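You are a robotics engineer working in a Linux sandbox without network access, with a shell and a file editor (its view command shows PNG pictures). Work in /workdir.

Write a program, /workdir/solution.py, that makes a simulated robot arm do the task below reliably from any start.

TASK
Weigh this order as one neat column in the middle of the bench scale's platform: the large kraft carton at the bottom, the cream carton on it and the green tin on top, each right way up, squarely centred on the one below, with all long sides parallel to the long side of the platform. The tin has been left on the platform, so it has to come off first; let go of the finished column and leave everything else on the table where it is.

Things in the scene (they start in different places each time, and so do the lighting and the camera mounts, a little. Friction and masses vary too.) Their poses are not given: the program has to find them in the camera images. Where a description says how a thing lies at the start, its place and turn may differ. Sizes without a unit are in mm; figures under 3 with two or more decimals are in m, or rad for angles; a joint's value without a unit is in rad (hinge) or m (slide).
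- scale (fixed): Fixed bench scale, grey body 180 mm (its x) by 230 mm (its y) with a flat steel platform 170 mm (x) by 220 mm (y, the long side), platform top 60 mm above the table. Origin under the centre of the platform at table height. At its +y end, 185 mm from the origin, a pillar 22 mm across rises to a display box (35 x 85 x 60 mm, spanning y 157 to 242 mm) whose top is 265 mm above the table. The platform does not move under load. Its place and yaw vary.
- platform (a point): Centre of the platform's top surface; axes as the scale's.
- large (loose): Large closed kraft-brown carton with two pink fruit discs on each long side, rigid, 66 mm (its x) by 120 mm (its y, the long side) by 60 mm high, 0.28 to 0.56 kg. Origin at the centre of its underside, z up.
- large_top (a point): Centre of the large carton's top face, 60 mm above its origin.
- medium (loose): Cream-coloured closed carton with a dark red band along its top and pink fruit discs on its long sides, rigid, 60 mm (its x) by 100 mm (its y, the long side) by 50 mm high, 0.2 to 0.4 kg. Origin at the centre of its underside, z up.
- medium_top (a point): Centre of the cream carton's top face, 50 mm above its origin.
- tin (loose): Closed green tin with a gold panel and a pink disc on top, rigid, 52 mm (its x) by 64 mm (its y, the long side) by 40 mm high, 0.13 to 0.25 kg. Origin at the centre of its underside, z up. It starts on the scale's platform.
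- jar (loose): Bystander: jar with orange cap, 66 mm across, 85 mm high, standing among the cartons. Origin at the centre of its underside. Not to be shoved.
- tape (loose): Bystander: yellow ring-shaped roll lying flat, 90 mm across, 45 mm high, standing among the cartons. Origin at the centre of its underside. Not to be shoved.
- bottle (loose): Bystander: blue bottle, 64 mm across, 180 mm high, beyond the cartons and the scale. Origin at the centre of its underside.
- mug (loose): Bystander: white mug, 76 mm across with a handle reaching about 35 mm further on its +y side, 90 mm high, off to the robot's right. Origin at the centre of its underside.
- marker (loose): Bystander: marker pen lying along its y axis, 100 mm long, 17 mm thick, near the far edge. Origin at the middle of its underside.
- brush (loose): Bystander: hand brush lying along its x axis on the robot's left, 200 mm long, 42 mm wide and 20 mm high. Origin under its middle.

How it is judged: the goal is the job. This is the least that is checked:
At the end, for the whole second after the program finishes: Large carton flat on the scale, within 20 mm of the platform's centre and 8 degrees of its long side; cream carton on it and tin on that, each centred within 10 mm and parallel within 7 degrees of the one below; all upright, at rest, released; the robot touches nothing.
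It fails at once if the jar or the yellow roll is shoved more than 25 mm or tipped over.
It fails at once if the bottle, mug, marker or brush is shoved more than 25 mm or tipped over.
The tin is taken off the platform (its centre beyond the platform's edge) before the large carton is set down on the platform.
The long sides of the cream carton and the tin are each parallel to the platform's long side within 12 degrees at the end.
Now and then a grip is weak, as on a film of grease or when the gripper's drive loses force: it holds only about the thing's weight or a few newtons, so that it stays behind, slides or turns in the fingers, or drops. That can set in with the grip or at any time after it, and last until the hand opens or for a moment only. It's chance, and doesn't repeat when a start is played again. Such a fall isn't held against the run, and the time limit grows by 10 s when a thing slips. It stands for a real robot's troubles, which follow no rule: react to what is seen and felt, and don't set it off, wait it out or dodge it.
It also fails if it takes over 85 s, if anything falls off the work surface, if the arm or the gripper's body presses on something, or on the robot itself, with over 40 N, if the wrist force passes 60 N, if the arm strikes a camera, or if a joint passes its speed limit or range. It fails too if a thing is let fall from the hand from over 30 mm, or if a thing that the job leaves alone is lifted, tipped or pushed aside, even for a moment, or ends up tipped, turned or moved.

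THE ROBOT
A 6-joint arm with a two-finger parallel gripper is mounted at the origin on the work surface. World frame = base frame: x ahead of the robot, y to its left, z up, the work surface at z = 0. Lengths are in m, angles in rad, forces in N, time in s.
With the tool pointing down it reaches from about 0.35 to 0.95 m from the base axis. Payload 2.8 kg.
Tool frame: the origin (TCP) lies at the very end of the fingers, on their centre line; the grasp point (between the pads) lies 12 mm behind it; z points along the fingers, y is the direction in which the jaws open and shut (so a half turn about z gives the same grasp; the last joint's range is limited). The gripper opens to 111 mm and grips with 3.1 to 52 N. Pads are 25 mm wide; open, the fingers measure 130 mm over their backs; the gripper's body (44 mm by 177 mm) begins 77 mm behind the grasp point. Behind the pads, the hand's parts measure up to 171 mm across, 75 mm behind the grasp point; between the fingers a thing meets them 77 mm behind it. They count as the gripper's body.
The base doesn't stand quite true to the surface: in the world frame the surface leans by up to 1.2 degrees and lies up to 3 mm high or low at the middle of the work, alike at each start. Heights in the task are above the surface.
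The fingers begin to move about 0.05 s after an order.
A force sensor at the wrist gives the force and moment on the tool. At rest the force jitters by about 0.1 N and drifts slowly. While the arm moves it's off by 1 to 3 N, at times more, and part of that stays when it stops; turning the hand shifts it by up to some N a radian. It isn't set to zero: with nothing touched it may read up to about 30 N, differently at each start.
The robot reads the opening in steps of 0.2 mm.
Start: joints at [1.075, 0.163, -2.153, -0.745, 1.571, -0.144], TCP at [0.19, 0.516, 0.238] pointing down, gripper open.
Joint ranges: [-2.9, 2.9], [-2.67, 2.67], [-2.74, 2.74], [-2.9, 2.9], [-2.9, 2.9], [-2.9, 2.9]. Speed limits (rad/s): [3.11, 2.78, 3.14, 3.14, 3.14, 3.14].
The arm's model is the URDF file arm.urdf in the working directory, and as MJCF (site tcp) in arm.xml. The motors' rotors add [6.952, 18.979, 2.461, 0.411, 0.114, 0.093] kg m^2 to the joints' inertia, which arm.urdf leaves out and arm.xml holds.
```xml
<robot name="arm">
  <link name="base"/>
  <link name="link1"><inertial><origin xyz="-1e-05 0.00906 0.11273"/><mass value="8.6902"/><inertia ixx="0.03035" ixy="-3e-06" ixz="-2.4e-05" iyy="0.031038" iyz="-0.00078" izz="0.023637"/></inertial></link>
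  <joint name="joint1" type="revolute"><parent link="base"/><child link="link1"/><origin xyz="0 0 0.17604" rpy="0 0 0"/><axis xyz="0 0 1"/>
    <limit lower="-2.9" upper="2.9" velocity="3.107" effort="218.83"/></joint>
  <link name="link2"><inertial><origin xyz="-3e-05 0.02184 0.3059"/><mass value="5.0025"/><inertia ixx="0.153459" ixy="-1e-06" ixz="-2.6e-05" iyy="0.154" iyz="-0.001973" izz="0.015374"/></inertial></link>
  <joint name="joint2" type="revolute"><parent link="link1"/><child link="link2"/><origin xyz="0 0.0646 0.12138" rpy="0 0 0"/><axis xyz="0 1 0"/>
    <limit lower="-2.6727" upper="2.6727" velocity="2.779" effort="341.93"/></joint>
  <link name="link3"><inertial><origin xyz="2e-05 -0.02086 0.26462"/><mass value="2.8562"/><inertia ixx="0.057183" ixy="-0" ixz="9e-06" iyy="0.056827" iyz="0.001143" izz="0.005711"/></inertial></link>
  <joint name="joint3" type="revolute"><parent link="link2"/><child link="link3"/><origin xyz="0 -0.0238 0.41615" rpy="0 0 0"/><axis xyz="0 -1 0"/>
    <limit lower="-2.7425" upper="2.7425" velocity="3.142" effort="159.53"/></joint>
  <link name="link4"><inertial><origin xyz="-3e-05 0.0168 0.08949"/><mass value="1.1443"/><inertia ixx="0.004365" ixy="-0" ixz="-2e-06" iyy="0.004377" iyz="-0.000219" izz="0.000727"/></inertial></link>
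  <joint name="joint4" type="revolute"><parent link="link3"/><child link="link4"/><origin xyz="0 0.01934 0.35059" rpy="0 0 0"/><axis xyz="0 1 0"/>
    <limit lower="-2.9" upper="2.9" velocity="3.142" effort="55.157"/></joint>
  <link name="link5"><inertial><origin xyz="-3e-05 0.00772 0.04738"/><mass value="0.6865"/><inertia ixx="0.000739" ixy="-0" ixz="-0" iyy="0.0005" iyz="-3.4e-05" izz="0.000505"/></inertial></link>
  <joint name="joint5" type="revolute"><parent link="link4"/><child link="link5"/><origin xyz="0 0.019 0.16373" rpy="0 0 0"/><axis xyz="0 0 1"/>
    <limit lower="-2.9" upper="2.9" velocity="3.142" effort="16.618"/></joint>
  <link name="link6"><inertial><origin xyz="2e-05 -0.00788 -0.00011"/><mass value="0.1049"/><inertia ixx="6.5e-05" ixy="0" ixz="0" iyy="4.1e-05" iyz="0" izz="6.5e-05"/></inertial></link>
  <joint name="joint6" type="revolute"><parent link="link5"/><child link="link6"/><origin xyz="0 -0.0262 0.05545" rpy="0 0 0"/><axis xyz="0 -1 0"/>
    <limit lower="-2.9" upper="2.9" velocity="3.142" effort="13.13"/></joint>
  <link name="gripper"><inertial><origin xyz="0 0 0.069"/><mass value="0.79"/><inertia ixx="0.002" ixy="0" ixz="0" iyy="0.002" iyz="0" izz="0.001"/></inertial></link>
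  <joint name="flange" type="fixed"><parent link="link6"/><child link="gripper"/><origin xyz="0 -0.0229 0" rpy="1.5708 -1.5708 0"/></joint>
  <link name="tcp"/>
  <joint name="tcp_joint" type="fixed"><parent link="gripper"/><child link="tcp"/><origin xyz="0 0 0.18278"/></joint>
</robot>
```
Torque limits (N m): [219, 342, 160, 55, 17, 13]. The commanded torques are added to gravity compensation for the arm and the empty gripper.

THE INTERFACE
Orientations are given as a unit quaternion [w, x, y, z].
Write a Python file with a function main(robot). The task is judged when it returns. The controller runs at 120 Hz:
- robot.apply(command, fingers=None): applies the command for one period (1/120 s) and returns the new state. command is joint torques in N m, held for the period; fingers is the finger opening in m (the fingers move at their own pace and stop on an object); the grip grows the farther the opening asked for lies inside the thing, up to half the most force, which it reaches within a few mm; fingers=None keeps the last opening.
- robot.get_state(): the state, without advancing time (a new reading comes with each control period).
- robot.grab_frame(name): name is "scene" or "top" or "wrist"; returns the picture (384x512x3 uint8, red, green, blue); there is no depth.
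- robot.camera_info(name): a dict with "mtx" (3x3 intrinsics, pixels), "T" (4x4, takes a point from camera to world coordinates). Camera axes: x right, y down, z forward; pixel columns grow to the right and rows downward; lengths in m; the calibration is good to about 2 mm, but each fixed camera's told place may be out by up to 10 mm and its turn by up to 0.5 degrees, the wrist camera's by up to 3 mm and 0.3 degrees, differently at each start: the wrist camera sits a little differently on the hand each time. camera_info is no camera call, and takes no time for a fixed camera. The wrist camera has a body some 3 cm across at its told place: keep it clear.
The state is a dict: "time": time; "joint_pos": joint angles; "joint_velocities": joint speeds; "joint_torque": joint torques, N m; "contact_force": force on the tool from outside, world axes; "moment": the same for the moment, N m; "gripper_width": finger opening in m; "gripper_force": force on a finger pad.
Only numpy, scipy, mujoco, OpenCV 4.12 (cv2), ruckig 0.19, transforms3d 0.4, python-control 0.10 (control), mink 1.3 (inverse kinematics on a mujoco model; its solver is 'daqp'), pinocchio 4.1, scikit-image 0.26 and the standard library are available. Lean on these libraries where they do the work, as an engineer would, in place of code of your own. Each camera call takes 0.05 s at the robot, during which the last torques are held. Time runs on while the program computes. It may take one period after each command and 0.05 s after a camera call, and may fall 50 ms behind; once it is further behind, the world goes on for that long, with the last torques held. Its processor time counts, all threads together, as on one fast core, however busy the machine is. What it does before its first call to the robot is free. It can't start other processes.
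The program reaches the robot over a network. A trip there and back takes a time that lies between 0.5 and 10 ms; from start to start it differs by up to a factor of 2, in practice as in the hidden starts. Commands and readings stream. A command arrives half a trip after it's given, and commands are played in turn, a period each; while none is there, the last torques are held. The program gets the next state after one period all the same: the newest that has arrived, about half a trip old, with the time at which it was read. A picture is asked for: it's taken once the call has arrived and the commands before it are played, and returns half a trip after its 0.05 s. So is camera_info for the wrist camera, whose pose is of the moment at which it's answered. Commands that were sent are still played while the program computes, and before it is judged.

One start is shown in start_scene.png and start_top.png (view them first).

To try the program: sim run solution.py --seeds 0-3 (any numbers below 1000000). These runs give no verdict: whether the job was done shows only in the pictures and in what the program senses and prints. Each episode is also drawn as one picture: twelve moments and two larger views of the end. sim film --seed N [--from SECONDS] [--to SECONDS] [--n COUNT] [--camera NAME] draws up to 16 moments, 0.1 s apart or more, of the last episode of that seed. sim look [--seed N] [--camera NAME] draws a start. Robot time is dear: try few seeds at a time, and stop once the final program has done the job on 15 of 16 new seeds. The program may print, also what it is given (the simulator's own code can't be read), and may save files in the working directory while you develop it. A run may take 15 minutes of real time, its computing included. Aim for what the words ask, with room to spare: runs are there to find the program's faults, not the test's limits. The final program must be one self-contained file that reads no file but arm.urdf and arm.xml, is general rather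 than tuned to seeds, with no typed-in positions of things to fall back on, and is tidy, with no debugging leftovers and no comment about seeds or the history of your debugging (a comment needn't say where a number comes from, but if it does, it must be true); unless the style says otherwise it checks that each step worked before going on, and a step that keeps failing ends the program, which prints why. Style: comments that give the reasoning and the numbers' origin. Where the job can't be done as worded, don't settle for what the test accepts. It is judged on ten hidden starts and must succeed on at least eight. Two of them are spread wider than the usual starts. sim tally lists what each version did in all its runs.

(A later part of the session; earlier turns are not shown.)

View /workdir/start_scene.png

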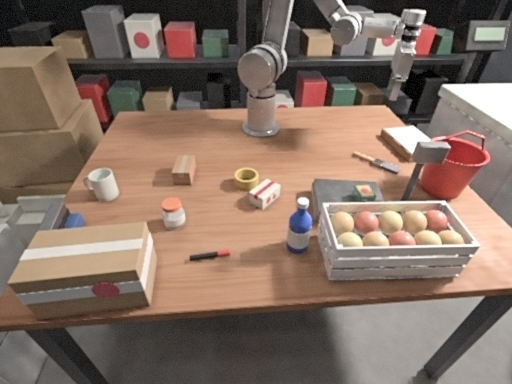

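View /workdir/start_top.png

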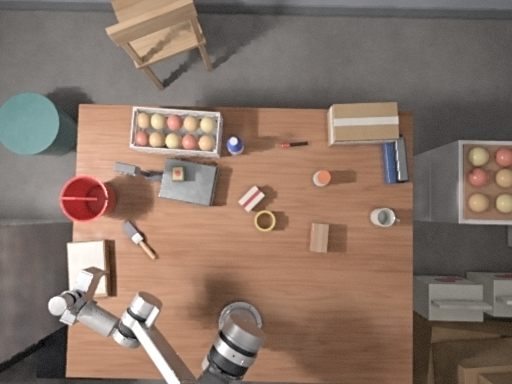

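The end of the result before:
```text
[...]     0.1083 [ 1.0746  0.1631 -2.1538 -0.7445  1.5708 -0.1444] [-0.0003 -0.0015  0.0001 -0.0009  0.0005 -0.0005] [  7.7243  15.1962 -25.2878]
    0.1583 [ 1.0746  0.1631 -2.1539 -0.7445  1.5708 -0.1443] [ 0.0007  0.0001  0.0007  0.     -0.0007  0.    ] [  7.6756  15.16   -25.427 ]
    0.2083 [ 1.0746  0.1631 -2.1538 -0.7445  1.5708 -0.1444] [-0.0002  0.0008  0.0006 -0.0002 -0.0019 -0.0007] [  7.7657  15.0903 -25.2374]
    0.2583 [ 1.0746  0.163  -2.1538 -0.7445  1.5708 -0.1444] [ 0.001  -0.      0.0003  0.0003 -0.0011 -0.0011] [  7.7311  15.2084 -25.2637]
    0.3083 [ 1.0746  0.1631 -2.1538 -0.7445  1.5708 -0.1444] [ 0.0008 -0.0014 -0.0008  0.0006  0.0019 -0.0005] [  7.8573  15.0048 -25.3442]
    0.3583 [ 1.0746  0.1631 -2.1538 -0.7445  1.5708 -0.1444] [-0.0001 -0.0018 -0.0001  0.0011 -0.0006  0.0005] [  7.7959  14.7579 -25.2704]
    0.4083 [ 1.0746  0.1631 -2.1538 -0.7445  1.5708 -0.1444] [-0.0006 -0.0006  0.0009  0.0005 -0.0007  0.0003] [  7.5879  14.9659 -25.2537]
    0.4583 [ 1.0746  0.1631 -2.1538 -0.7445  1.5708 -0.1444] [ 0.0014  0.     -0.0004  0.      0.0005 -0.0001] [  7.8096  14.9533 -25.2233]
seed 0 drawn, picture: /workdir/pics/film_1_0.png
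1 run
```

```bash
cd /workdir; cat > dev/arm0.py <<'E'
import numpy as np, mujoco, mink, ruckig, pickle, time
DT=1/120
def tool_rot(yaw):
    c,s=np.cos(yaw),np.sin(yaw); return np.array([[c,s,0],[s,-c,0],[0,0,-1.]])
class Arm:
    def __init__(s,robot):
        s.m=mujoco.MjModel.from_xml_path('arm.xml'); s.m.opt.gravity[:]=0; s.d=mujoco.MjData(s.m)
        s.cfg=mink.Configuration(s.m); s.task=mink.FrameTask('tcp','site',1.,1.)
        s.r=robot; s.s=robot.get_state(); s.q=s.s['joint_pos'].copy(); s.v=np.zeros(6); s.I=np.zeros(6)
        s.cfg.update(s.q); T=s.fk(s.q); s.p=np.r_[T[:3,3],np.arctan2(T[1,0],T[0,0])]
        s.log=[]; s.f=0.111; s.M=np.zeros((6,6)); s.q=s.ik(s.p); s.q=s.ik(s.p)
    def fk(s,q):
        s.d.qpos[:]=q; mujoco.mj_kinematics(s.m,s.d); T=np.eye(4); T[:3,:3]=s.d.site_xmat[0].reshape(3,3); T[:3,3]=s.d.site_xpos[0]; return T
    def ik(s,p):
        s.task.set_target(mink.SE3.from_rotation_and_translation(mink.SO3.from_matrix(tool_rot(p[3])),p[:3]))
        for _ in range(2):
            s.cfg.integrate_inplace(mink.solve_ik(s.cfg,[s.task],1.,'daqp',damping=1e-9,limits=[]),1.)
        return s.cfg.q.copy()
    def step(s,p=None):
        qn=s.q if p is None else s.ik(p)
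        if p is not None: s.p=np.array(p)
        v=(qn-s.q)/DT; a=(v-s.v)/DT
        s.hist=getattr(s,'hist',[(s.q,s.v)]*3)[1:]+[(qn,v)]
        qr,vr=s.hist[0]
        e=qr-s.s['joint_pos']; ev=(vr+s.hist[1][1])/2-s.s['joint_velocities']
        w=20.
        s.I+=e*DT
        s.d.qpos[:]=qn; s.d.qvel[:]=v; s.d.qacc[:]=a; mujoco.mj_inverse(s.m,s.d); ff=s.d.qfrc_inverse.copy()
        mujoco.mj_fullM(s.m,s.d,s.M)
        tau=ff+s.M@(w*w*e+1.6*w*ev+w*w*5*s.I)
        s.q,s.v=qn,v
        s.s=s.r.apply(tau,s.f)
        s.log.append(np.r_[s.s['time'],qn,s.s['joint_pos'],s.s['joint_velocities'],tau,ff,s.s['contact_force'],s.s['gripper_width'],s.s['gripper_force'],s.s['moment']])
    def move(s,g,v=0.5):
        o=ruckig.Ruckig(4,DT); i=ruckig.InputParameter(4); t=ruckig.Trajectory(4)
        i.current_position=list(s.p); i.target_position=list(g); i.max_velocity=[v,v,v,1.8]; i.max_acceleration=[1.5,1.5,1.5,6]; i.max_jerk=[10,10,10,40]
        i.synchronization=ruckig.Synchronization.Phase
        o.calculate(i,t)
        for k in range(1,int(t.duration/DT)+2): s.step(np.array(t.at_time(min(k*DT,t.duration))[0]))
    def hold(s,T):
        for _ in range(int(T/DT)): s.step()
    def shot(s,n):
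        c=s.r.camera_info(n); im=s.r.grab_frame(n); s.step()
        return dict(name=n,im=im,K=c['mtx'],T=c['T'],tcp=s.fk(s.s['joint_pos']),t=s.s['time'])
E
cat dev/arm0.py > dev/probe1.py; cat >> dev/probe1.py <<'E'
def main(robot):
    a=Arm(robot); sh=[a.shot('top'),a.shot('scene')]
    a.move([0.25,0.48,0.34,1.0]); 
    for g in [[0.58,0.22,0.34,0],[0.58,-0.2,0.34,0],[0.55,-0.15,0.22,-1.2],[0.55,0.15,0.30,-1.5]]:
        t=time.process_time(); n=len(a.log)
        a.move(g); a.hold(0.4); sh.append(a.shot('wrist')); print((time.process_time()-t)/(len(a.log)-n), sh[-1]['tcp'][:3,3]-g[:3])
    import glob
    pickle.dump((sh,np.array(a.log)),open(f'data/p1_{len(glob.glob("data/p1_*"))}_{int(abs(a.s["contact_force"][0])*100)}.pkl','wb'))
E
sim run dev/probe1.py --seeds 0; ls data
```

```text
seed 0: ran (8.65 s)
  peaks (forces smoothed over 0.04 s; joint_speed as a share of its limit): {'wrist_N': 1.85, 'joint_speed': 0.62}
  printed:
    0.00026875154545454537 [ 0.00084875 -0.00126902 -0.00017998]
    0.0002716388605769231 [ 0.00104685 -0.00188106  0.0012282 ]
    0.00030936859239130455 [3.11754249e-04 4.05154486e-05 1.14768688e-04]
    0.0003123246983240222 [-0.00082681  0.00114318 -0.00033024]
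seed 0 drawn, picture: /workdir/pics/film_2_0.png
1 run
p1_0_780.pkl
```

```bash
cd /workdir; python3 -c "import matplotlib" ; cat > dev/plot.py <<'E'
import cv2,numpy as np
def plot(rows,fn,W=1500,H=150):
    out=[]
    for name,t,ys in rows:
        im=np.full((H,W,3),255,np.uint8); ys=np.atleast_2d(ys); lo,hi=ys.min(),ys.max()+1e-9
        if lo<0<hi: y0=int(H-5-(0-lo)/(hi-lo)*(H-10)); cv2.line(im,(0,y0),(W,y0),(200,200,200))
        for k in range(int(t[0])+1,int(t[-1])+1):
            x=int((k-t[0])/(t[-1]-t[0])*W); cv2.line(im,(x,0),(x,H),(230,230,230)); cv2.putText(im,str(k),(x,H-3),0,.35,(90,90,90))
        for y,c in zip(ys,[(255,0,0),(0,150,0),(0,0,255),(0,150,200),(200,0,200),(0,0,0)]):
            cv2.polylines(im,[np.c_[(t-t[0])/(t[-1]-t[0])*W,H-5-(y-lo)/(hi-lo)*(H-10)].astype(np.int32)],False,c)
        cv2.putText(im,f'{name} [{lo:.4g},{hi:.4g}]',(3,14),0,.5,(0,0,0)); im[-1]=0; out.append(im)
    cv2.imwrite(fn,np.vstack(out))
E
python3 -c "
import pickle,cv2,numpy as np,sys
sys.path.insert(0,'dev');from plot import plot
sh,L=pickle.load(open('data/p1_0_780.pkl','rb'))
c=[cv2.resize(s['im'][...,::-1],None,fx=1.7,fy=1.7,interpolation=cv2.INTER_CUBIC) for s in sh[2:]]
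cv2.imwrite('m.png',np.vstack([np.hstack(c[:2]),np.hstack(c[2:])]))
t=L[:,0];q=L[:,1:7];qm=L[:,7:13];v=L[:,13:19];tau=L[:,19:25];ff=L[:,25:31]
rows=[('err',t[2:],(q[:-2]-qm[2:]).T)]
for j in range(6): rows.append((f'fb{j} v',t,np.array([tau[:,j]-ff[:,j],v[:,j]/abs(v[:,j]).max()*abs(tau[:,j]-ff[:,j]).max()])))
rows.append(('F',t,(L[:,31:34]-L[0,31:34]).T))
plot(rows,'p.png'); print(np.unique(np.round(np.diff(t),4),return_counts=True))
"
```

View /workdir/m.png

View /workdir/p.png

```text
(array([0.0083, 0.0084, 0.0583, 0.0584, 0.0666]), array([558, 280,   1,   2,   2]))
```

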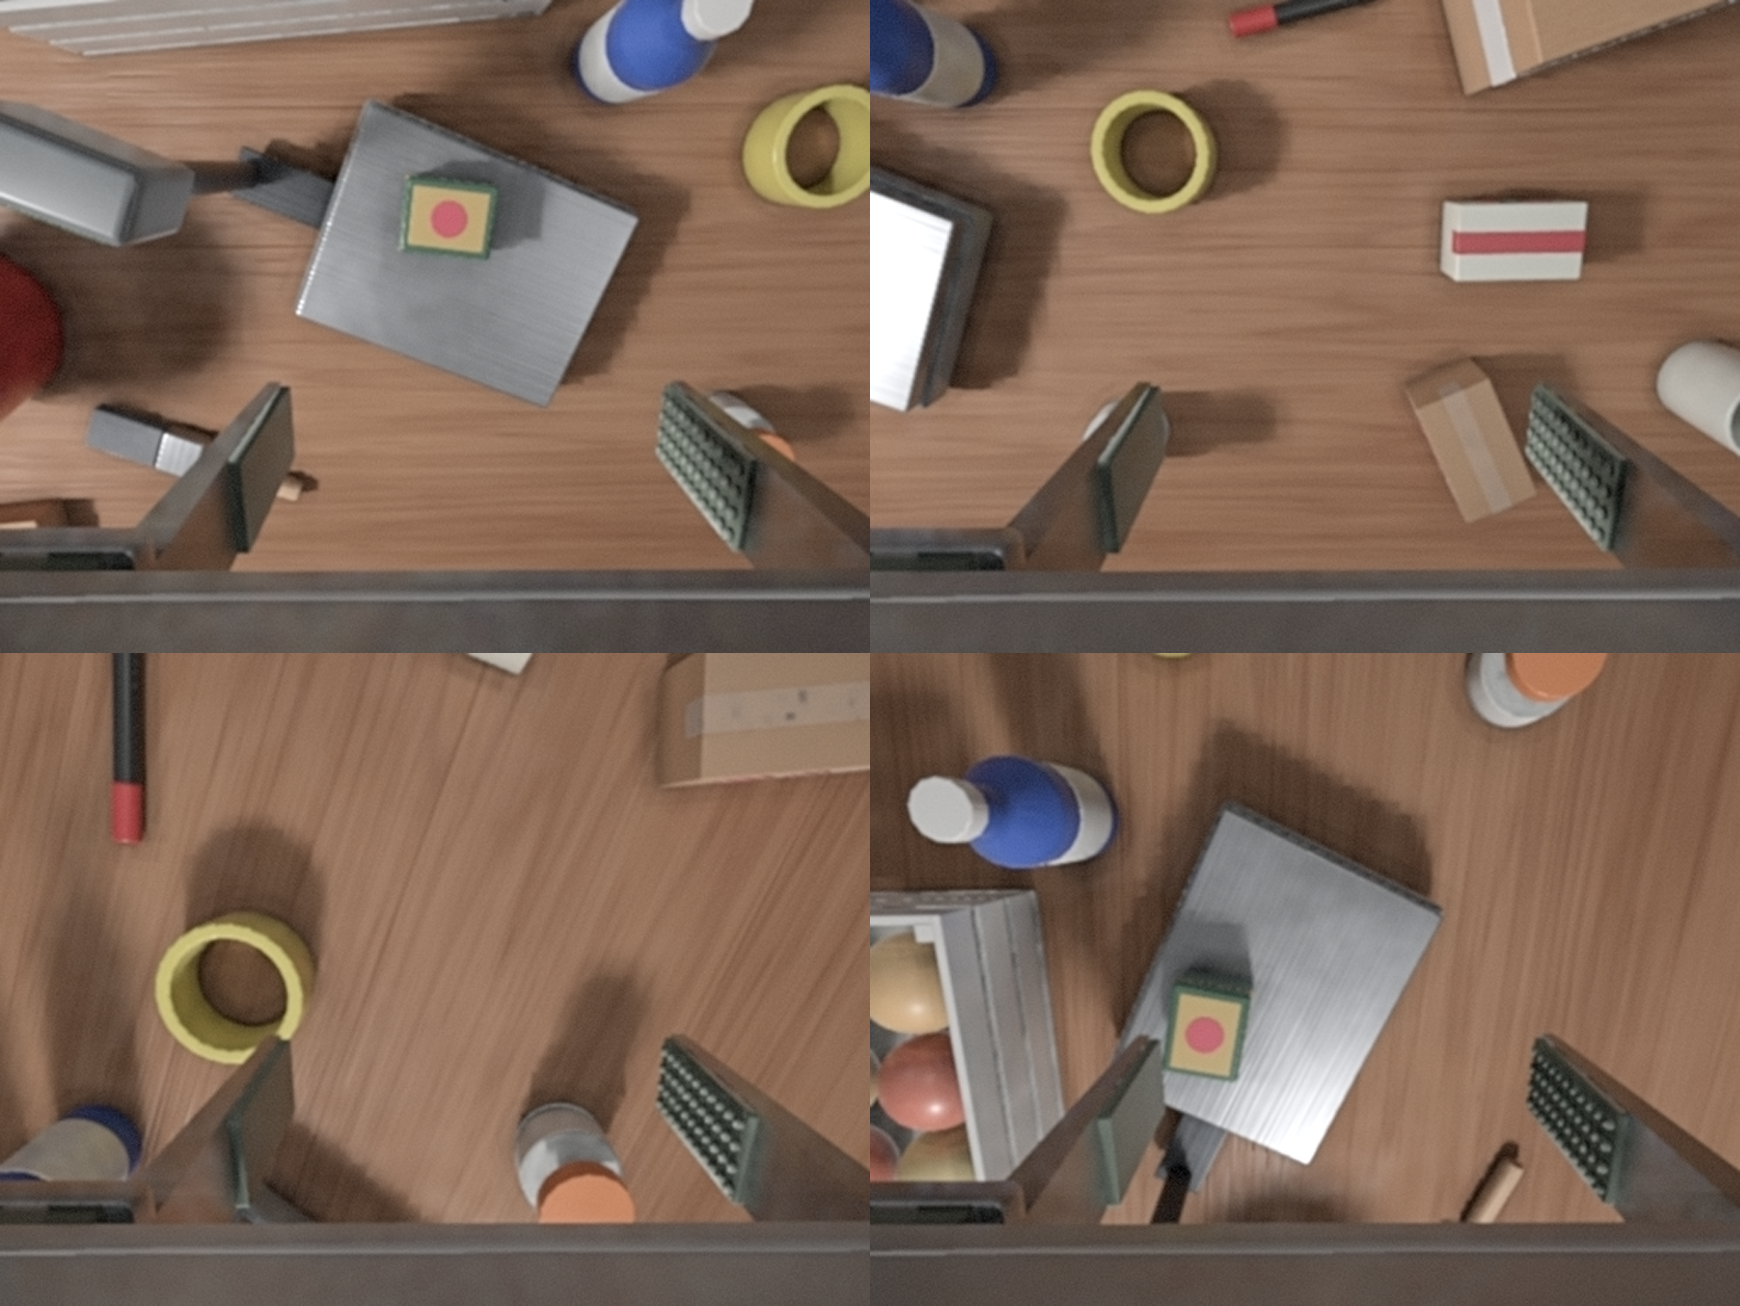

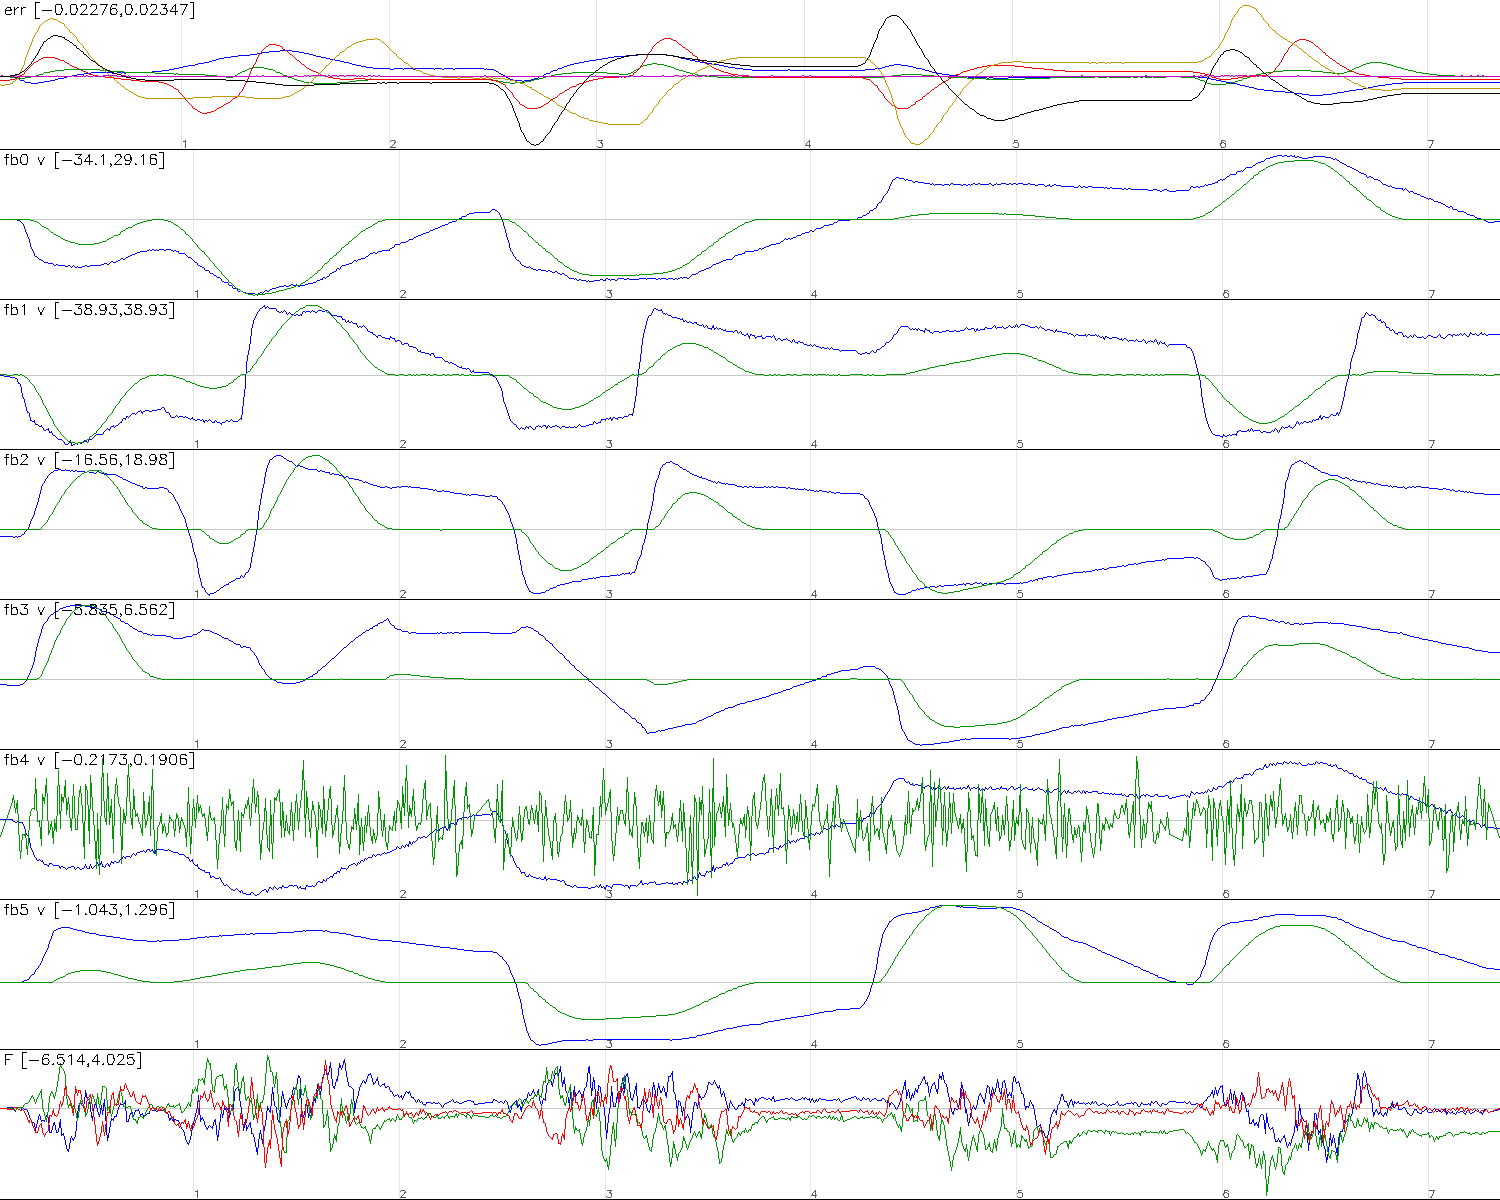

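```bash
cd /workdir; cat > dev/ident.py <<'E'
import pickle,numpy as np,mujoco,sys
from scipy.signal import savgol_filter
np.set_printoptions(precision=3,suppress=True,linewidth=150)
sh,L=pickle.load(open(sys.argv[1],'rb'))
m=mujoco.MjModel.from_xml_path('arm.xml');d=mujoco.MjData(m)
qm=L[:,7:13];v=L[:,13:19];tau=L[:,19:25]
a=savgol_filter(v,9,2,deriv=1,delta=1/120,axis=0)
ID=[];G=[]
for q,vv,aa in zip(qm,v,a):
    d.qpos[:]=q;d.qvel[:]=0;d.qacc[:]=0;mujoco.mj_inverse(m,d);g=d.qfrc_inverse.copy()
    d.qvel[:]=vv;d.qacc[:]=aa;mujoco.mj_inverse(m,d);ID.append(d.qfrc_inverse-g);G.append(g)
ID=np.array(ID);G=np.array(G)
for sft in (0,1,2,3):
  print(sft)
  r=np.roll(savgol_filter(tau,9,2,axis=0),sft,0)-ID
  for j in (0,1,2,3,5):
    k=abs(v[:,j])>0.02; s=np.sign(v[k,j])
    A=np.c_[s,v[k,j],a[k,j],s*abs(G[k,j]+ID[k,j]),np.ones(k.sum())]
    x=np.linalg.lstsq(A,r[k,j],rcond=None)[0]; x2=np.linalg.lstsq(A[:,:2],r[k,j],rcond=None)[0]
    print(j,x,np.std(A@x-r[k,j]).round(3),x2,np.std(A[:,:2]@x2-r[k,j]).round(3),G[k,j].mean().round(1))
E
python3 dev/ident.py data/p1_0_780.pkl; python3 -c "
import pickle,numpy as np
np.set_printoptions(precision=4,suppress=True)
sh,L=pickle.load(open('data/p1_0_780.pkl','rb'))
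for s in sh[2:]: print(np.linalg.inv(s['tcp'])@s['T'])"
```

```text
0
0 [14.722 14.841 -0.073  0.006  0.041] 0.305 [14.8   14.806] 0.334 0.0
1 [22.437 24.863  0.072  0.003  0.027] 0.595 [22.515 24.865] 0.606 -23.2
2 [11.057  6.442  0.036  0.008  0.005] 0.149 [11.214  6.449] 0.17 18.8
3 [ 4.202  1.982 -0.002 -0.012 -0.002] 0.036 [4.149 1.982] 0.037 -4.4
5 [ 0.711  0.298  0.001  0.002 -0.   ] 0.007 [0.711 0.298] 0.007 0.0
1
0 [14.323 16.234 -0.21  -0.003  0.159] 0.801 [14.311 16.107] 0.893 0.0
1 [21.751 33.099 -0.152 -0.012  0.058] 1.617 [21.443 32.941] 1.653 -23.2
2 [10.713  8.04  -0.035  0.009 -0.037] 0.461 [10.885  8.02 ] 0.464 18.8
3 [ 4.189  2.117 -0.024 -0.019  0.001] 0.094 [4.107 2.116] 0.106 -4.4
5 [ 0.703  0.316 -0.002 -0.008 -0.001] 0.022 [0.7   0.316] 0.023 0.0
2
0 [13.913 17.641 -0.375 -0.013  0.284] 1.341 [13.808 17.414] 1.522 0.0
1 [20.959 41.62  -0.531 -0.027  0.106] 2.886 [20.26  41.286] 3.037 -23.2
2 [10.271  9.837 -0.148  0.01  -0.083] 0.875 [10.473  9.787] 0.903 18.8
3 [ 4.171  2.267 -0.052 -0.028  0.004] 0.18 [4.053 2.264] 0.212 -4.4
5 [ 0.693  0.335 -0.005 -0.024 -0.001] 0.041 [0.688 0.335] 0.044 0.0
3
0 [13.489 19.06  -0.568 -0.023  0.416] 1.89 [13.287 18.728] 2.186 0.0
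1 [20.073 50.375 -1.068 -0.042  0.176] 4.246 [18.971 49.844] 4.585 -23.2
2 [ 9.726 11.822 -0.309  0.013 -0.132] 1.331 [ 9.978 11.741] 1.412 18.8
3 [ 4.147  2.43  -0.087 -0.038  0.008] 0.275 [3.988 2.425] 0.334 -4.4
5 [ 0.684  0.355 -0.009 -0.044 -0.001] 0.062 [0.674 0.355] 0.069 0.0
[[-0.0013 -0.9662 -0.2577  0.0727]
 [ 1.     -0.0014  0.0003 -0.0124]
 [-0.0007 -0.2577  0.9662 -0.1632]
 [ 0.      0.      0.      1.    ]]
[[-0.0012 -0.9662 -0.2577  0.0727]
 [ 1.     -0.0013  0.0003 -0.0125]
 [-0.0006 -0.2577  0.9662 -0.1631]
 [ 0.      0.      0.      1.    ]]
[[-0.0013 -0.9662 -0.2578  0.0727]
 [ 1.     -0.0014  0.0003 -0.0124]
 [-0.0007 -0.2578  0.9662 -0.1631]
 [ 0.      0.      0.      1.    ]]
[[-0.0011 -0.9662 -0.2578  0.0727]
 [ 1.     -0.0013  0.0003 -0.0124]
 [-0.0007 -0.2578  0.9662 -0.1631]
 [ 0.      0.      0.      1.    ]]
```

```bash
cd /workdir; mkdir -p looks; for s in $(seq 7 30); do f=$(sim look --seed $s --camera top | awk '{print $2}'); mv $f looks/top_$s.png; done; python3 -c "
import cv2,numpy as np
ims=[cv2.imread(f'looks/top_{i}.png') for i in range(7,31)]
c=[cv2.resize(i[90:290,90:410],None,fx=1.5,fy=1.5,interpolation=cv2.INTER_CUBIC) for i in ims]
for k,i in enumerate(c): cv2.putText(i,str(k+7),(5,20),0,.7,(255,255,255),2)
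cv2.imwrite('m.png',np.vstack([np.hstack(c[k:k+4]) for k in range(0,24,4)]))
import pickle
sh,L=pickle.load(open('data/p1_0_780.pkl','rb'))
o=[]
for s in [sh[0],sh[1],sh[3],sh[4]]:
    f=cv2.GaussianBlur(s['im'].astype(np.float32),(0,0),0.8)
    h=(f[...,1]-f[...,2])/np.maximum(f[...,0]-f[...,2],1); sat=(f[...,0]-f[...,2])/(f[...,0]+1)
    o.append(np.vstack([np.clip((h-.25)*255/.35,0,255),np.clip(sat*400,0,255)]))
cv2.imwrite('p.png',np.hstack(o))
"; sim tally
```

View /workdir/m.png

View /workdir/p.png

```text
version 1, dev/probe0.py: 1 runs, on seeds 0; peak wrist force 0 N, highest fall 0 mm, largest shift of a thing to be left alone 0 mm
version 2, dev/probe1.py: 1 runs, on seeds 0; peak wrist force 2 N, highest fall 0 mm, largest shift of a thing to be left alone 0 mm
The program as it stands hasn't run.
[ WARN:0@0.251] global loadsave.cpp:1063 imwrite_ Unsupported depth image for selected encoder is fallbacked to CV_8U.
```

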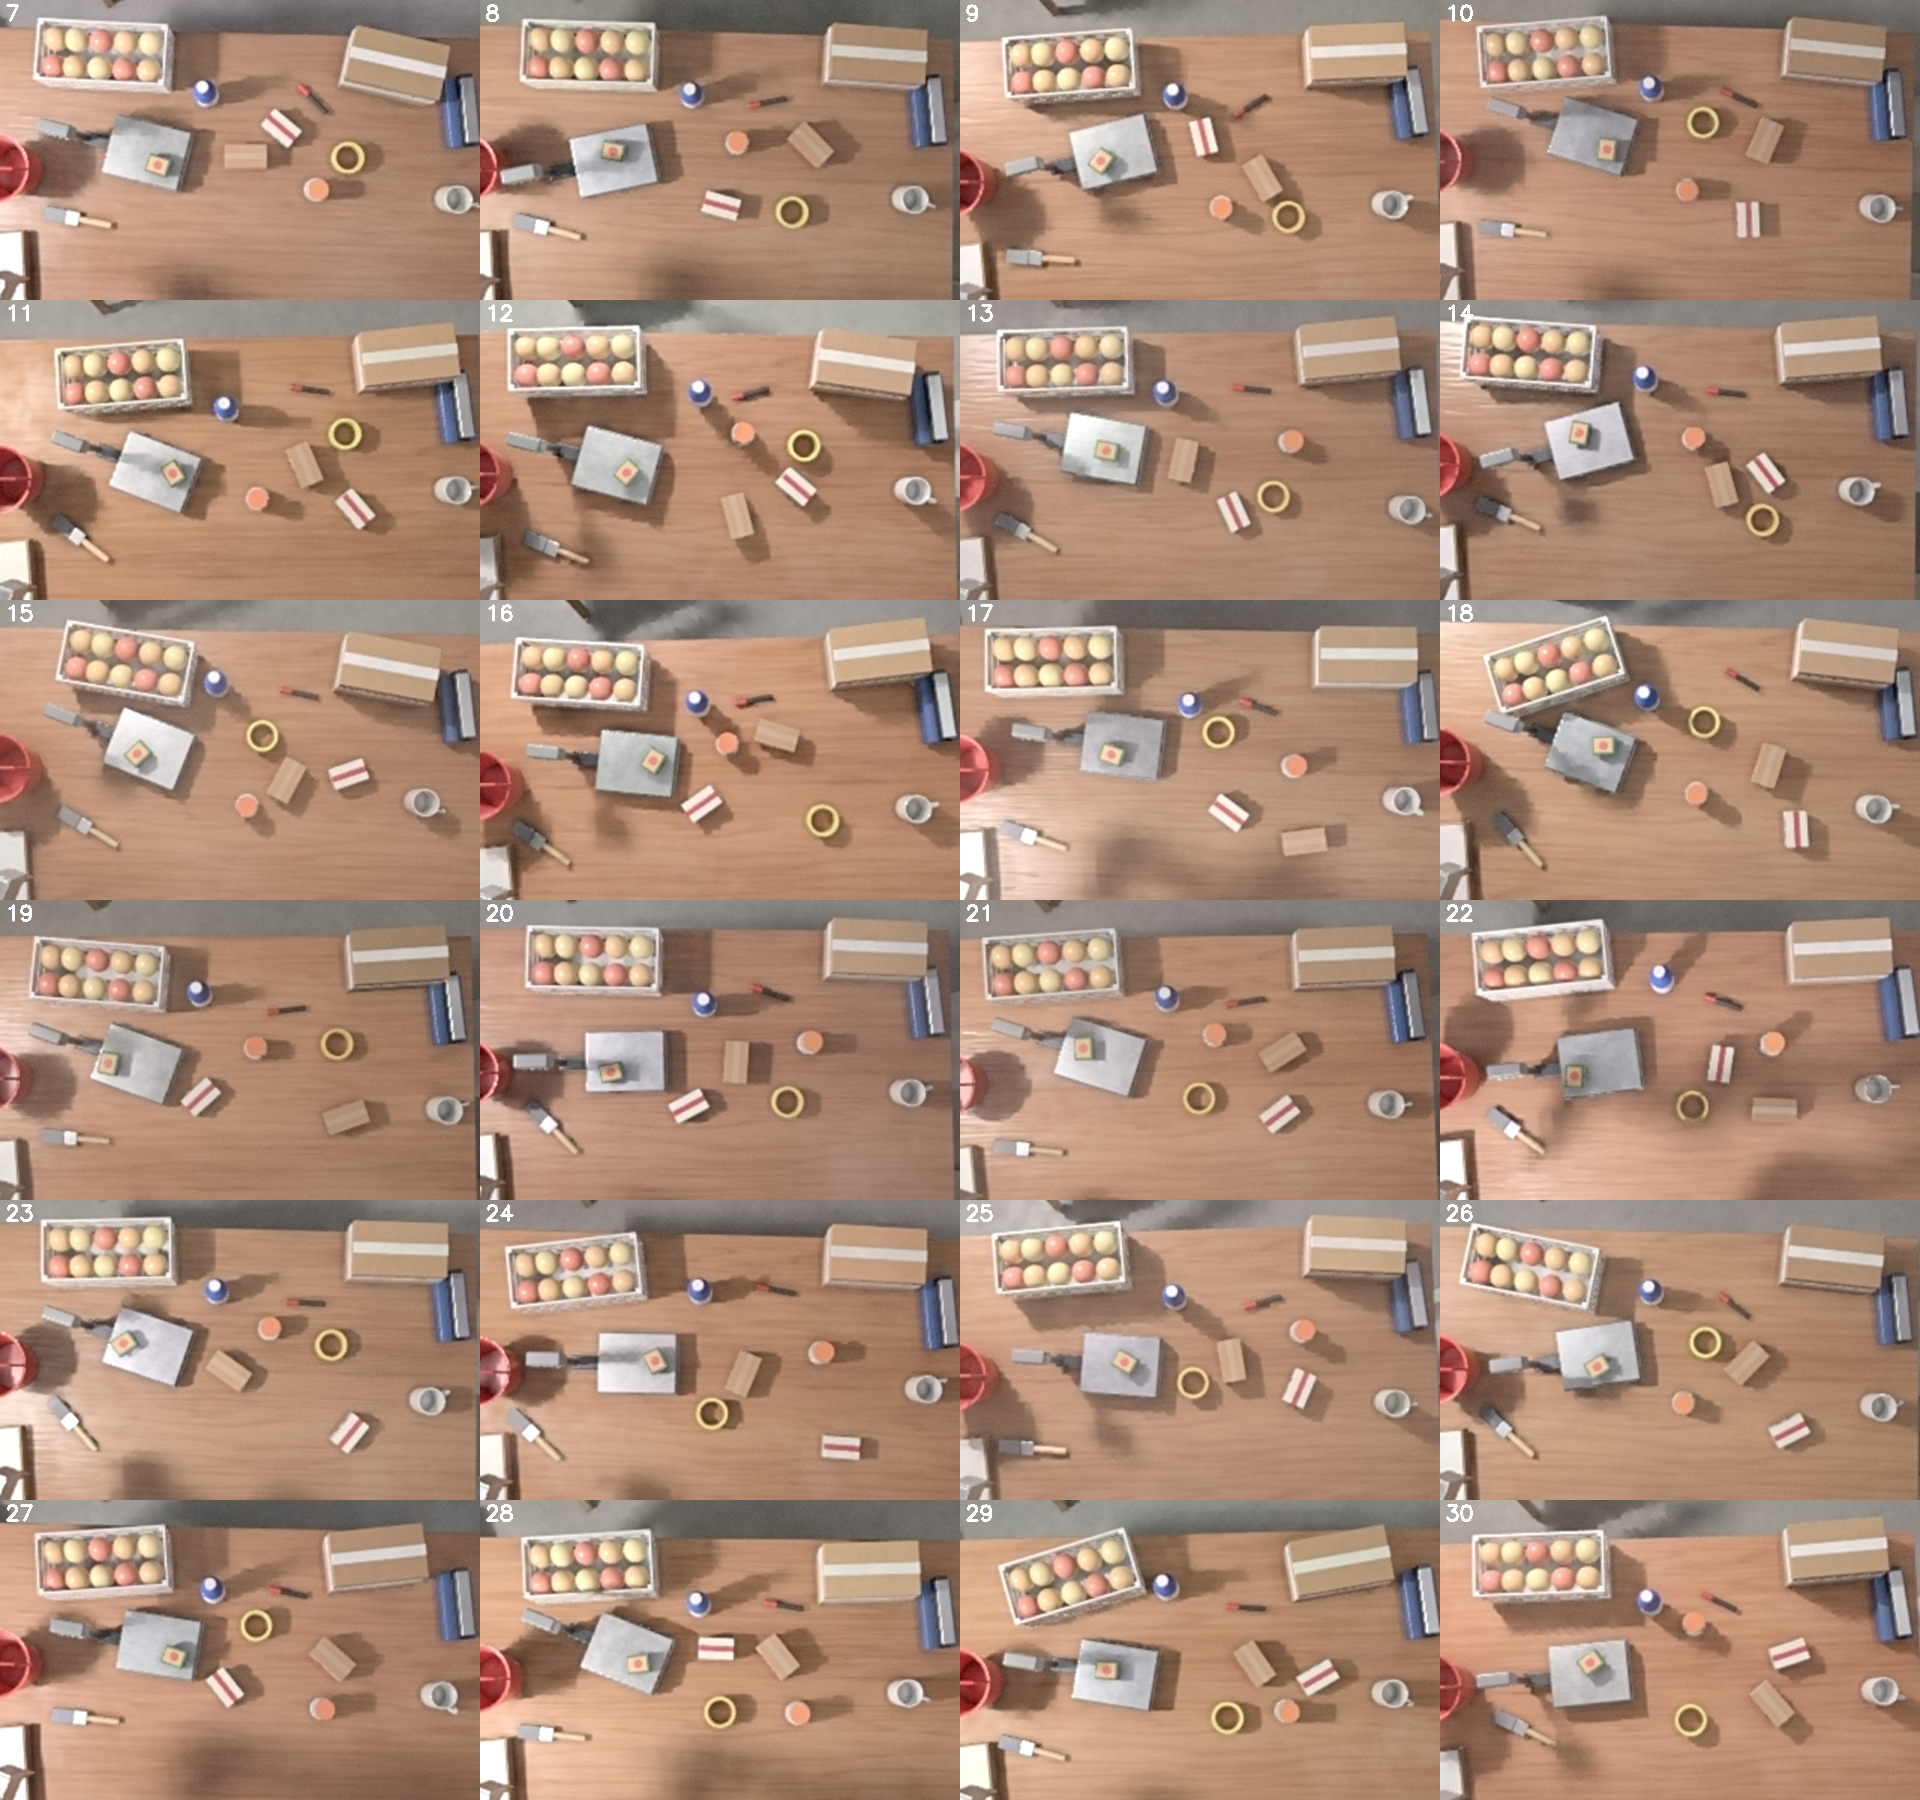

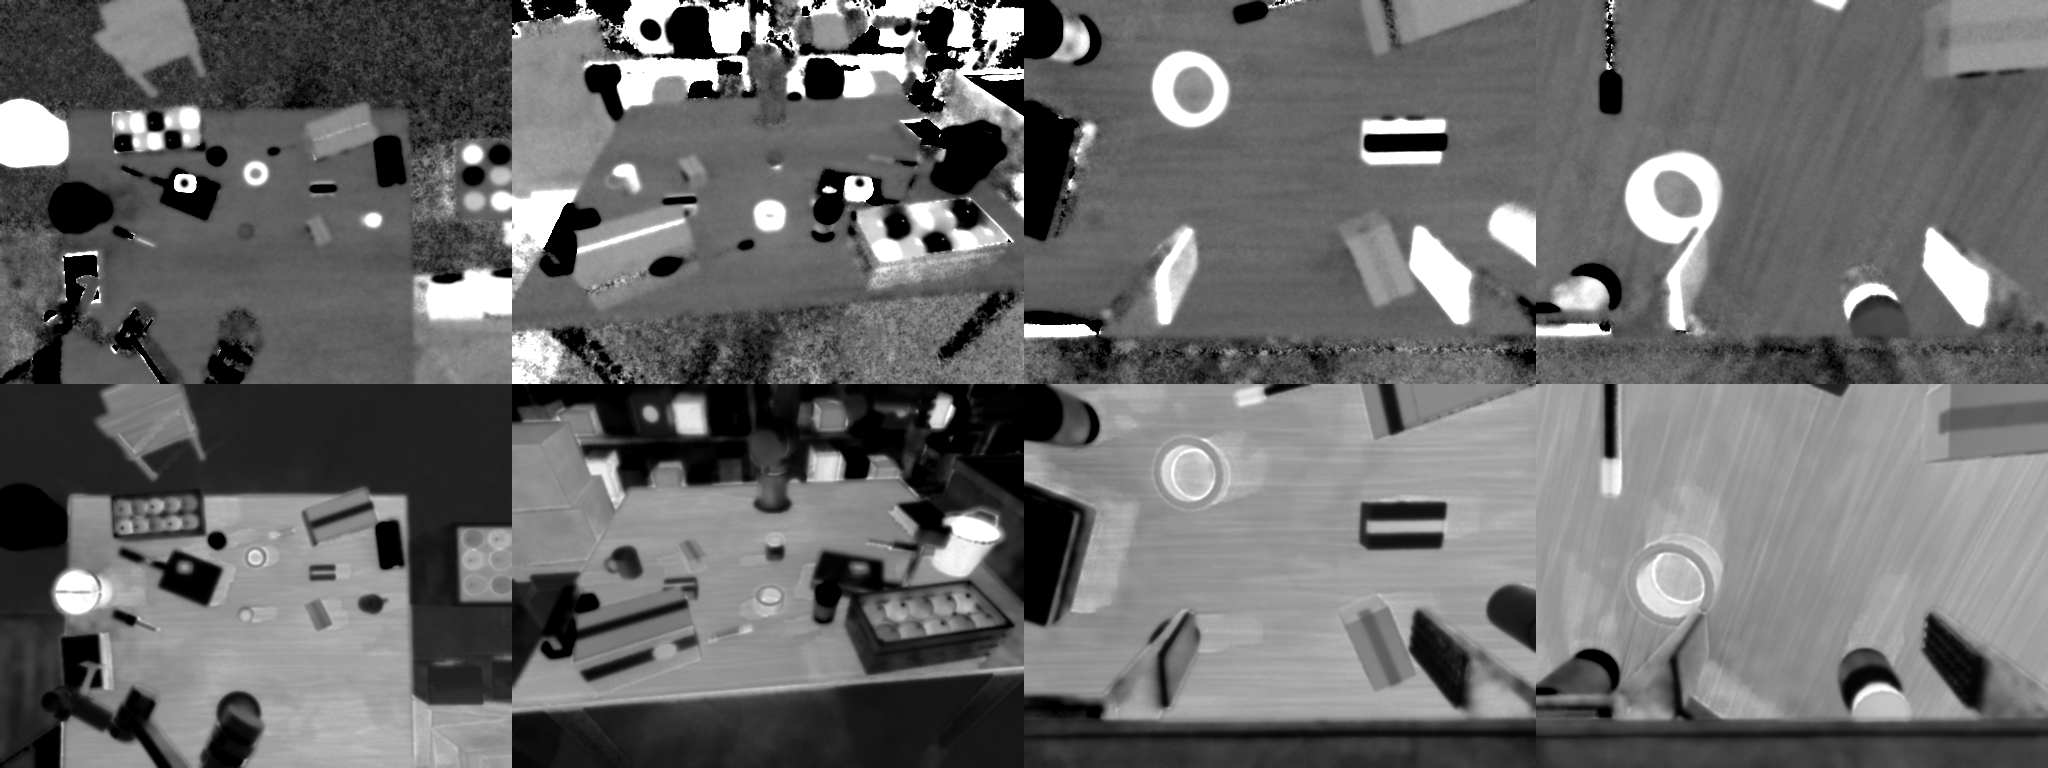

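```bash
cd /workdir; cat > dev/rect.py <<'E'
import pickle,cv2,numpy as np
sh,L=pickle.load(open('data/p1_0_780.pkl','rb'))
def back(s,u,v,z):
    r=s['T'][:3,:3]@np.linalg.solve(s['K'],[u,v,1]); return s['T'][:3,3]+r*(z-s['T'][2,3])/r[2]
def rect(s,c,half,n=600):
    P=s['K']@np.linalg.inv(s['T'])[:3]; k=2*half/n
    H=P@np.array([[0,-k,c[0]+half],[-k,0,c[1]+half],[0,0,c[2]],[0,0,1]])
    return cv2.warpPerspective(s['im'][...,::-1],H,(n,n),flags=cv2.INTER_CUBIC|cv2.WARP_INVERSE_MAP)
o=[]
for i,u,v,z,h in [(2,449,218,.1,.075),(3,1518-870,241,.05,.075),(3,1475-870,447,.06,.075),(2,468,252,.06,.15),(5,1205-870,1035-653,.1,.075),(5,1280-870,985-653,.06,.15)]:
    c=back(sh[i],u/1.7,v/1.7,z); print(c); o.append(rect(sh[i],c,h))
cv2.imwrite('m.png',np.vstack([np.hstack(o[:3]),np.hstack(o[3:])]))
for n,i,u,v in [('wood',3,400,330),('woodshadow',3,380,140),('kraft',3,570,430),('ktape',3,605,447),('cream',3,650,215),('red',3,650,241),('roll',3,232,150),('blue',2,640,50),('gold',2,425,195),('pink',2,449,218),('green',2,449,254),('steel',2,520,320),('cap',4,585,545)]:
    p=sh[i]['im'][int(v/1.7)-0:int(v/1.7)+1,int(u/1.7)-1:int(u/1.7)+2].reshape(-1,3).mean(0)
    print(n,p.round(),cv2.cvtColor(np.float32([[p/255]]),cv2.COLOR_RGB2HSV).ravel().round(2))
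E
python3 dev/rect.py; sim film --seed 0 --from 5.5 --to 7 --n 2 --camera scene
```

View /workdir/m.png

View /workdir/pics/film_2_0.png

```text
[0.61950102 0.21850365 0.1       ]
[ 0.59906864 -0.36149429  0.05      ]
[ 0.4258805  -0.33776515  0.06      ]
[0.59006511 0.20254721 0.06      ]
[0.62095983 0.22265203 0.1       ]
[0.57332292 0.19608534 0.06      ]
wood [144. 108.  85.] [22.97  0.41  0.56]
woodshadow [100.  75.  58.] [24.29  0.42  0.39]
kraft [160. 132. 107.] [27.9   0.33  0.63]
ktape [159. 138. 122.] [25.95  0.23  0.62]
cream [188. 188. 180.] [6.0e+01 4.0e-02 7.4e-01]
red [166.  84.  88.] [357.31   0.49   0.65]
roll [168. 156.  96.] [49.72  0.43  0.66]
blue [ 82. 109. 183.] [224.21   0.55   0.72]
gold [193. 169. 123.] [39.81  0.36  0.76]
pink [199. 101. 113.] [352.6    0.49   0.78]
green [ 94. 109.  96.] [125.33   0.14   0.43]
steel [146. 147. 150.] [2.1857e+02 3.0000e-02 5.9000e-01]
cap [201. 136. 102.] [20.81  0.49  0.79]
picture: /workdir/pics/part_0_0.png
```

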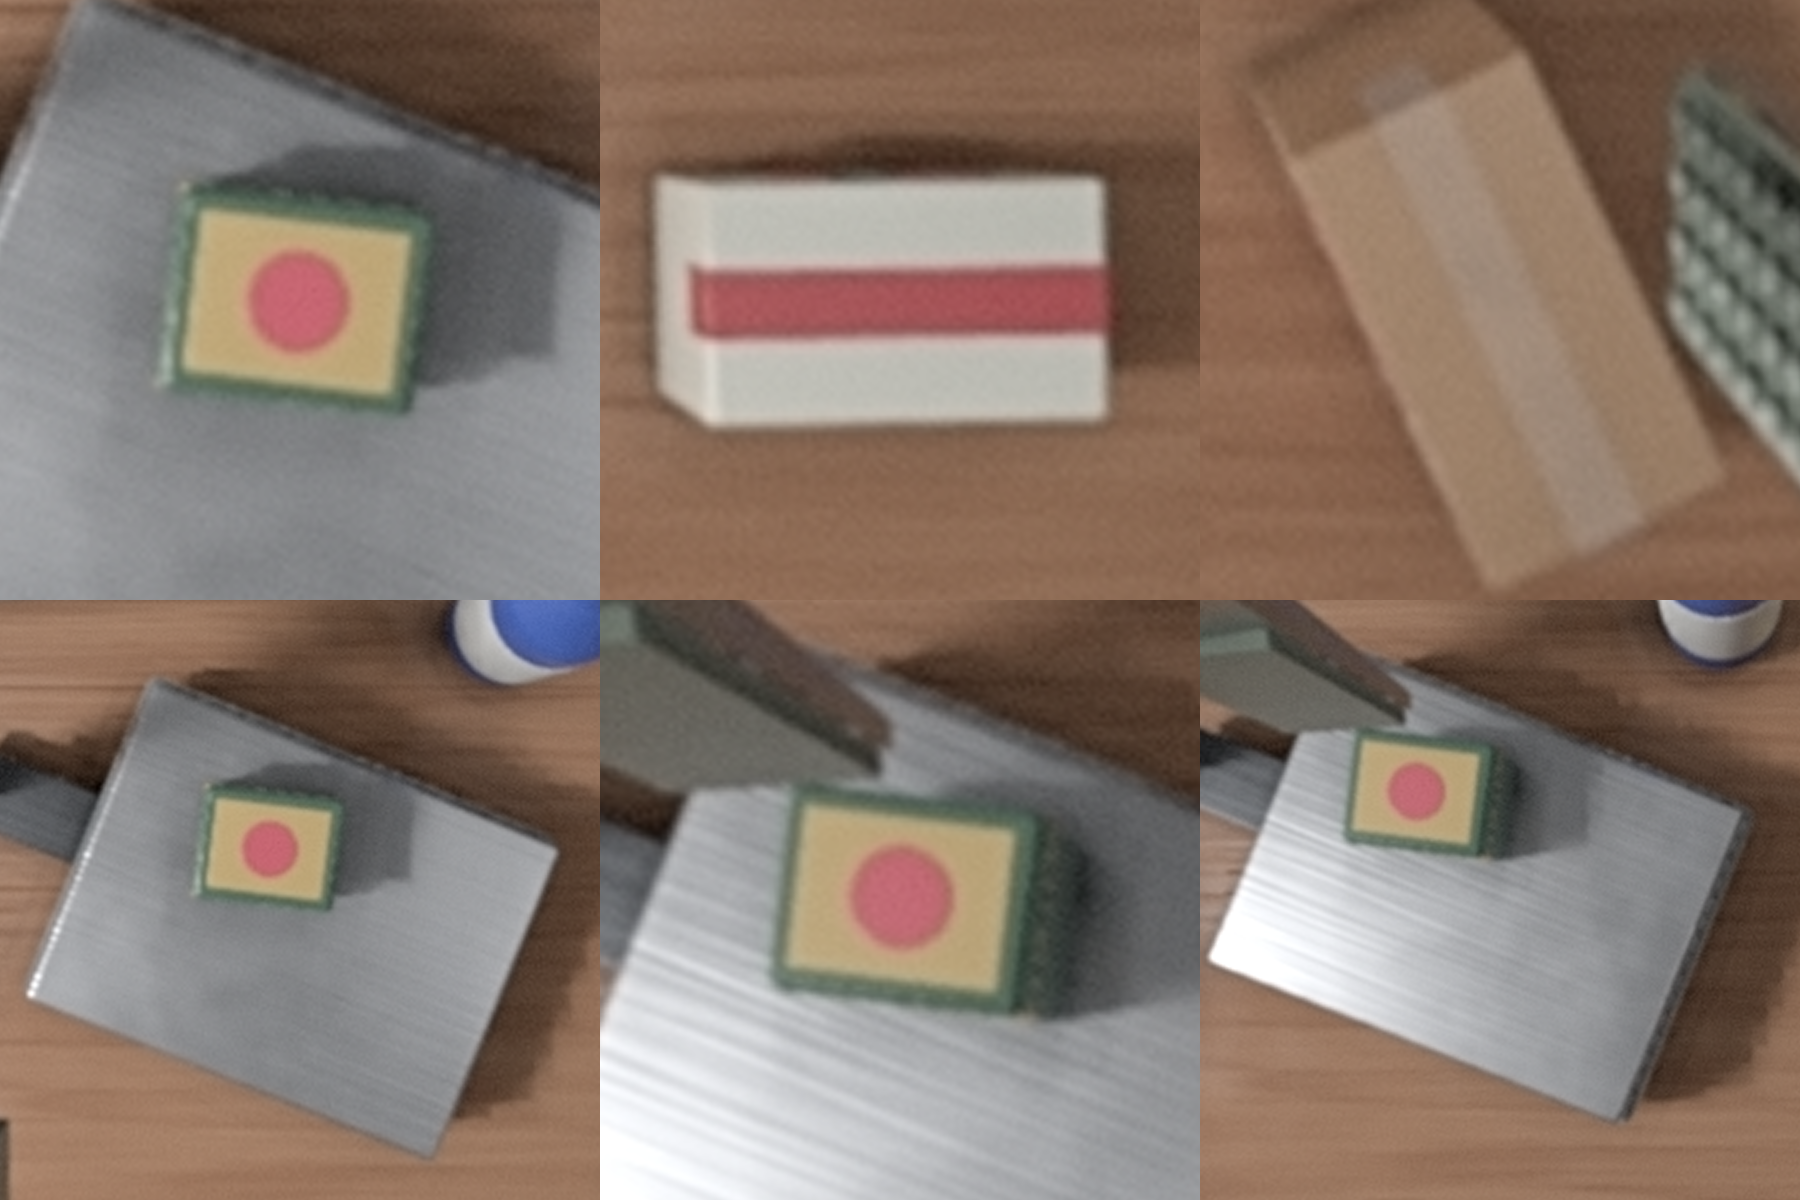

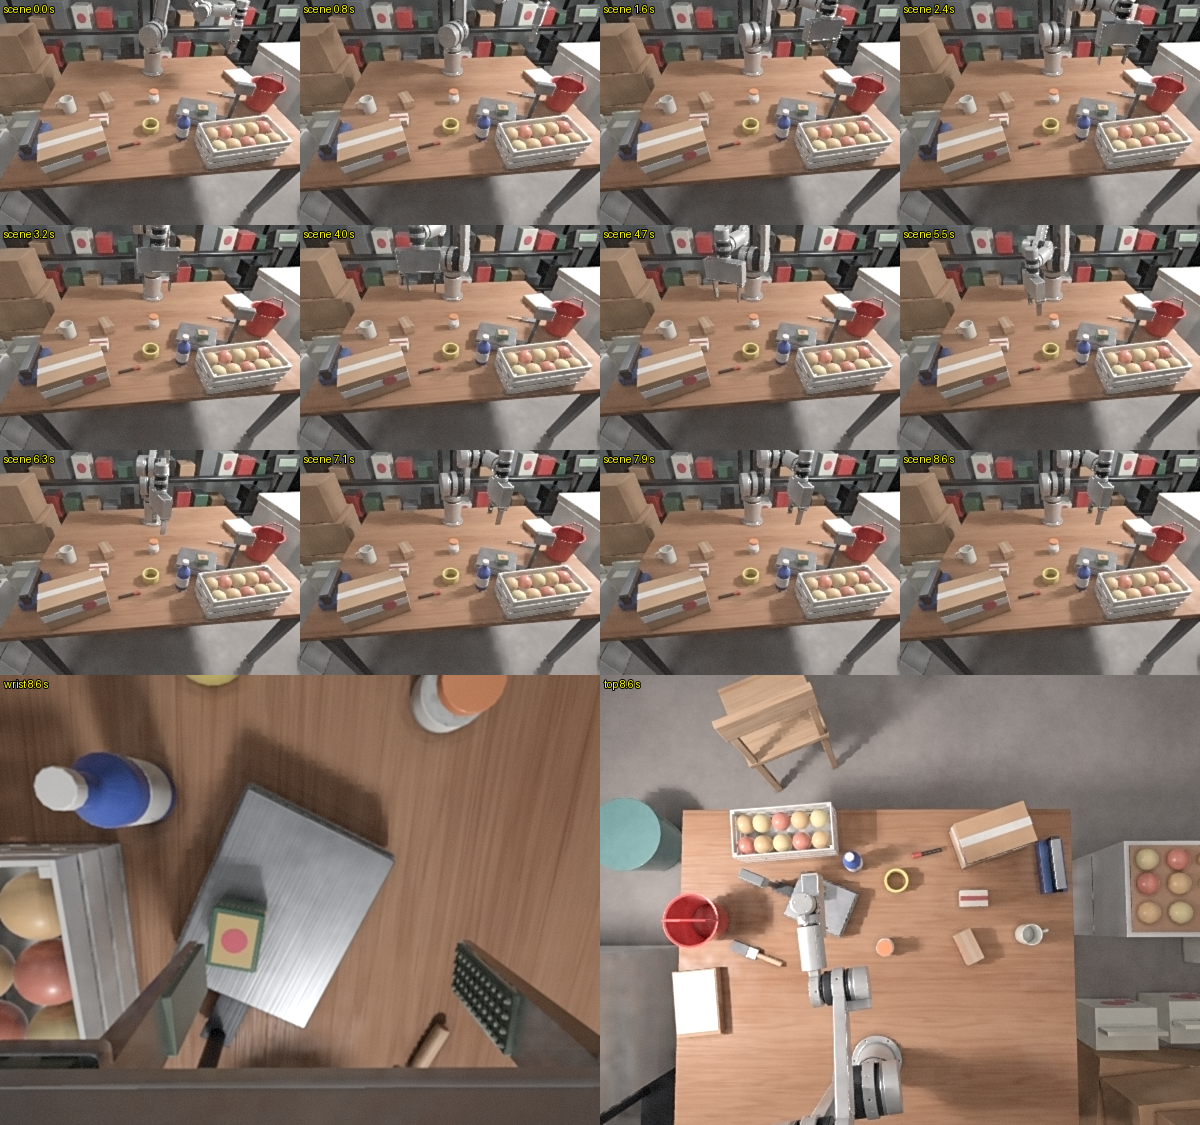

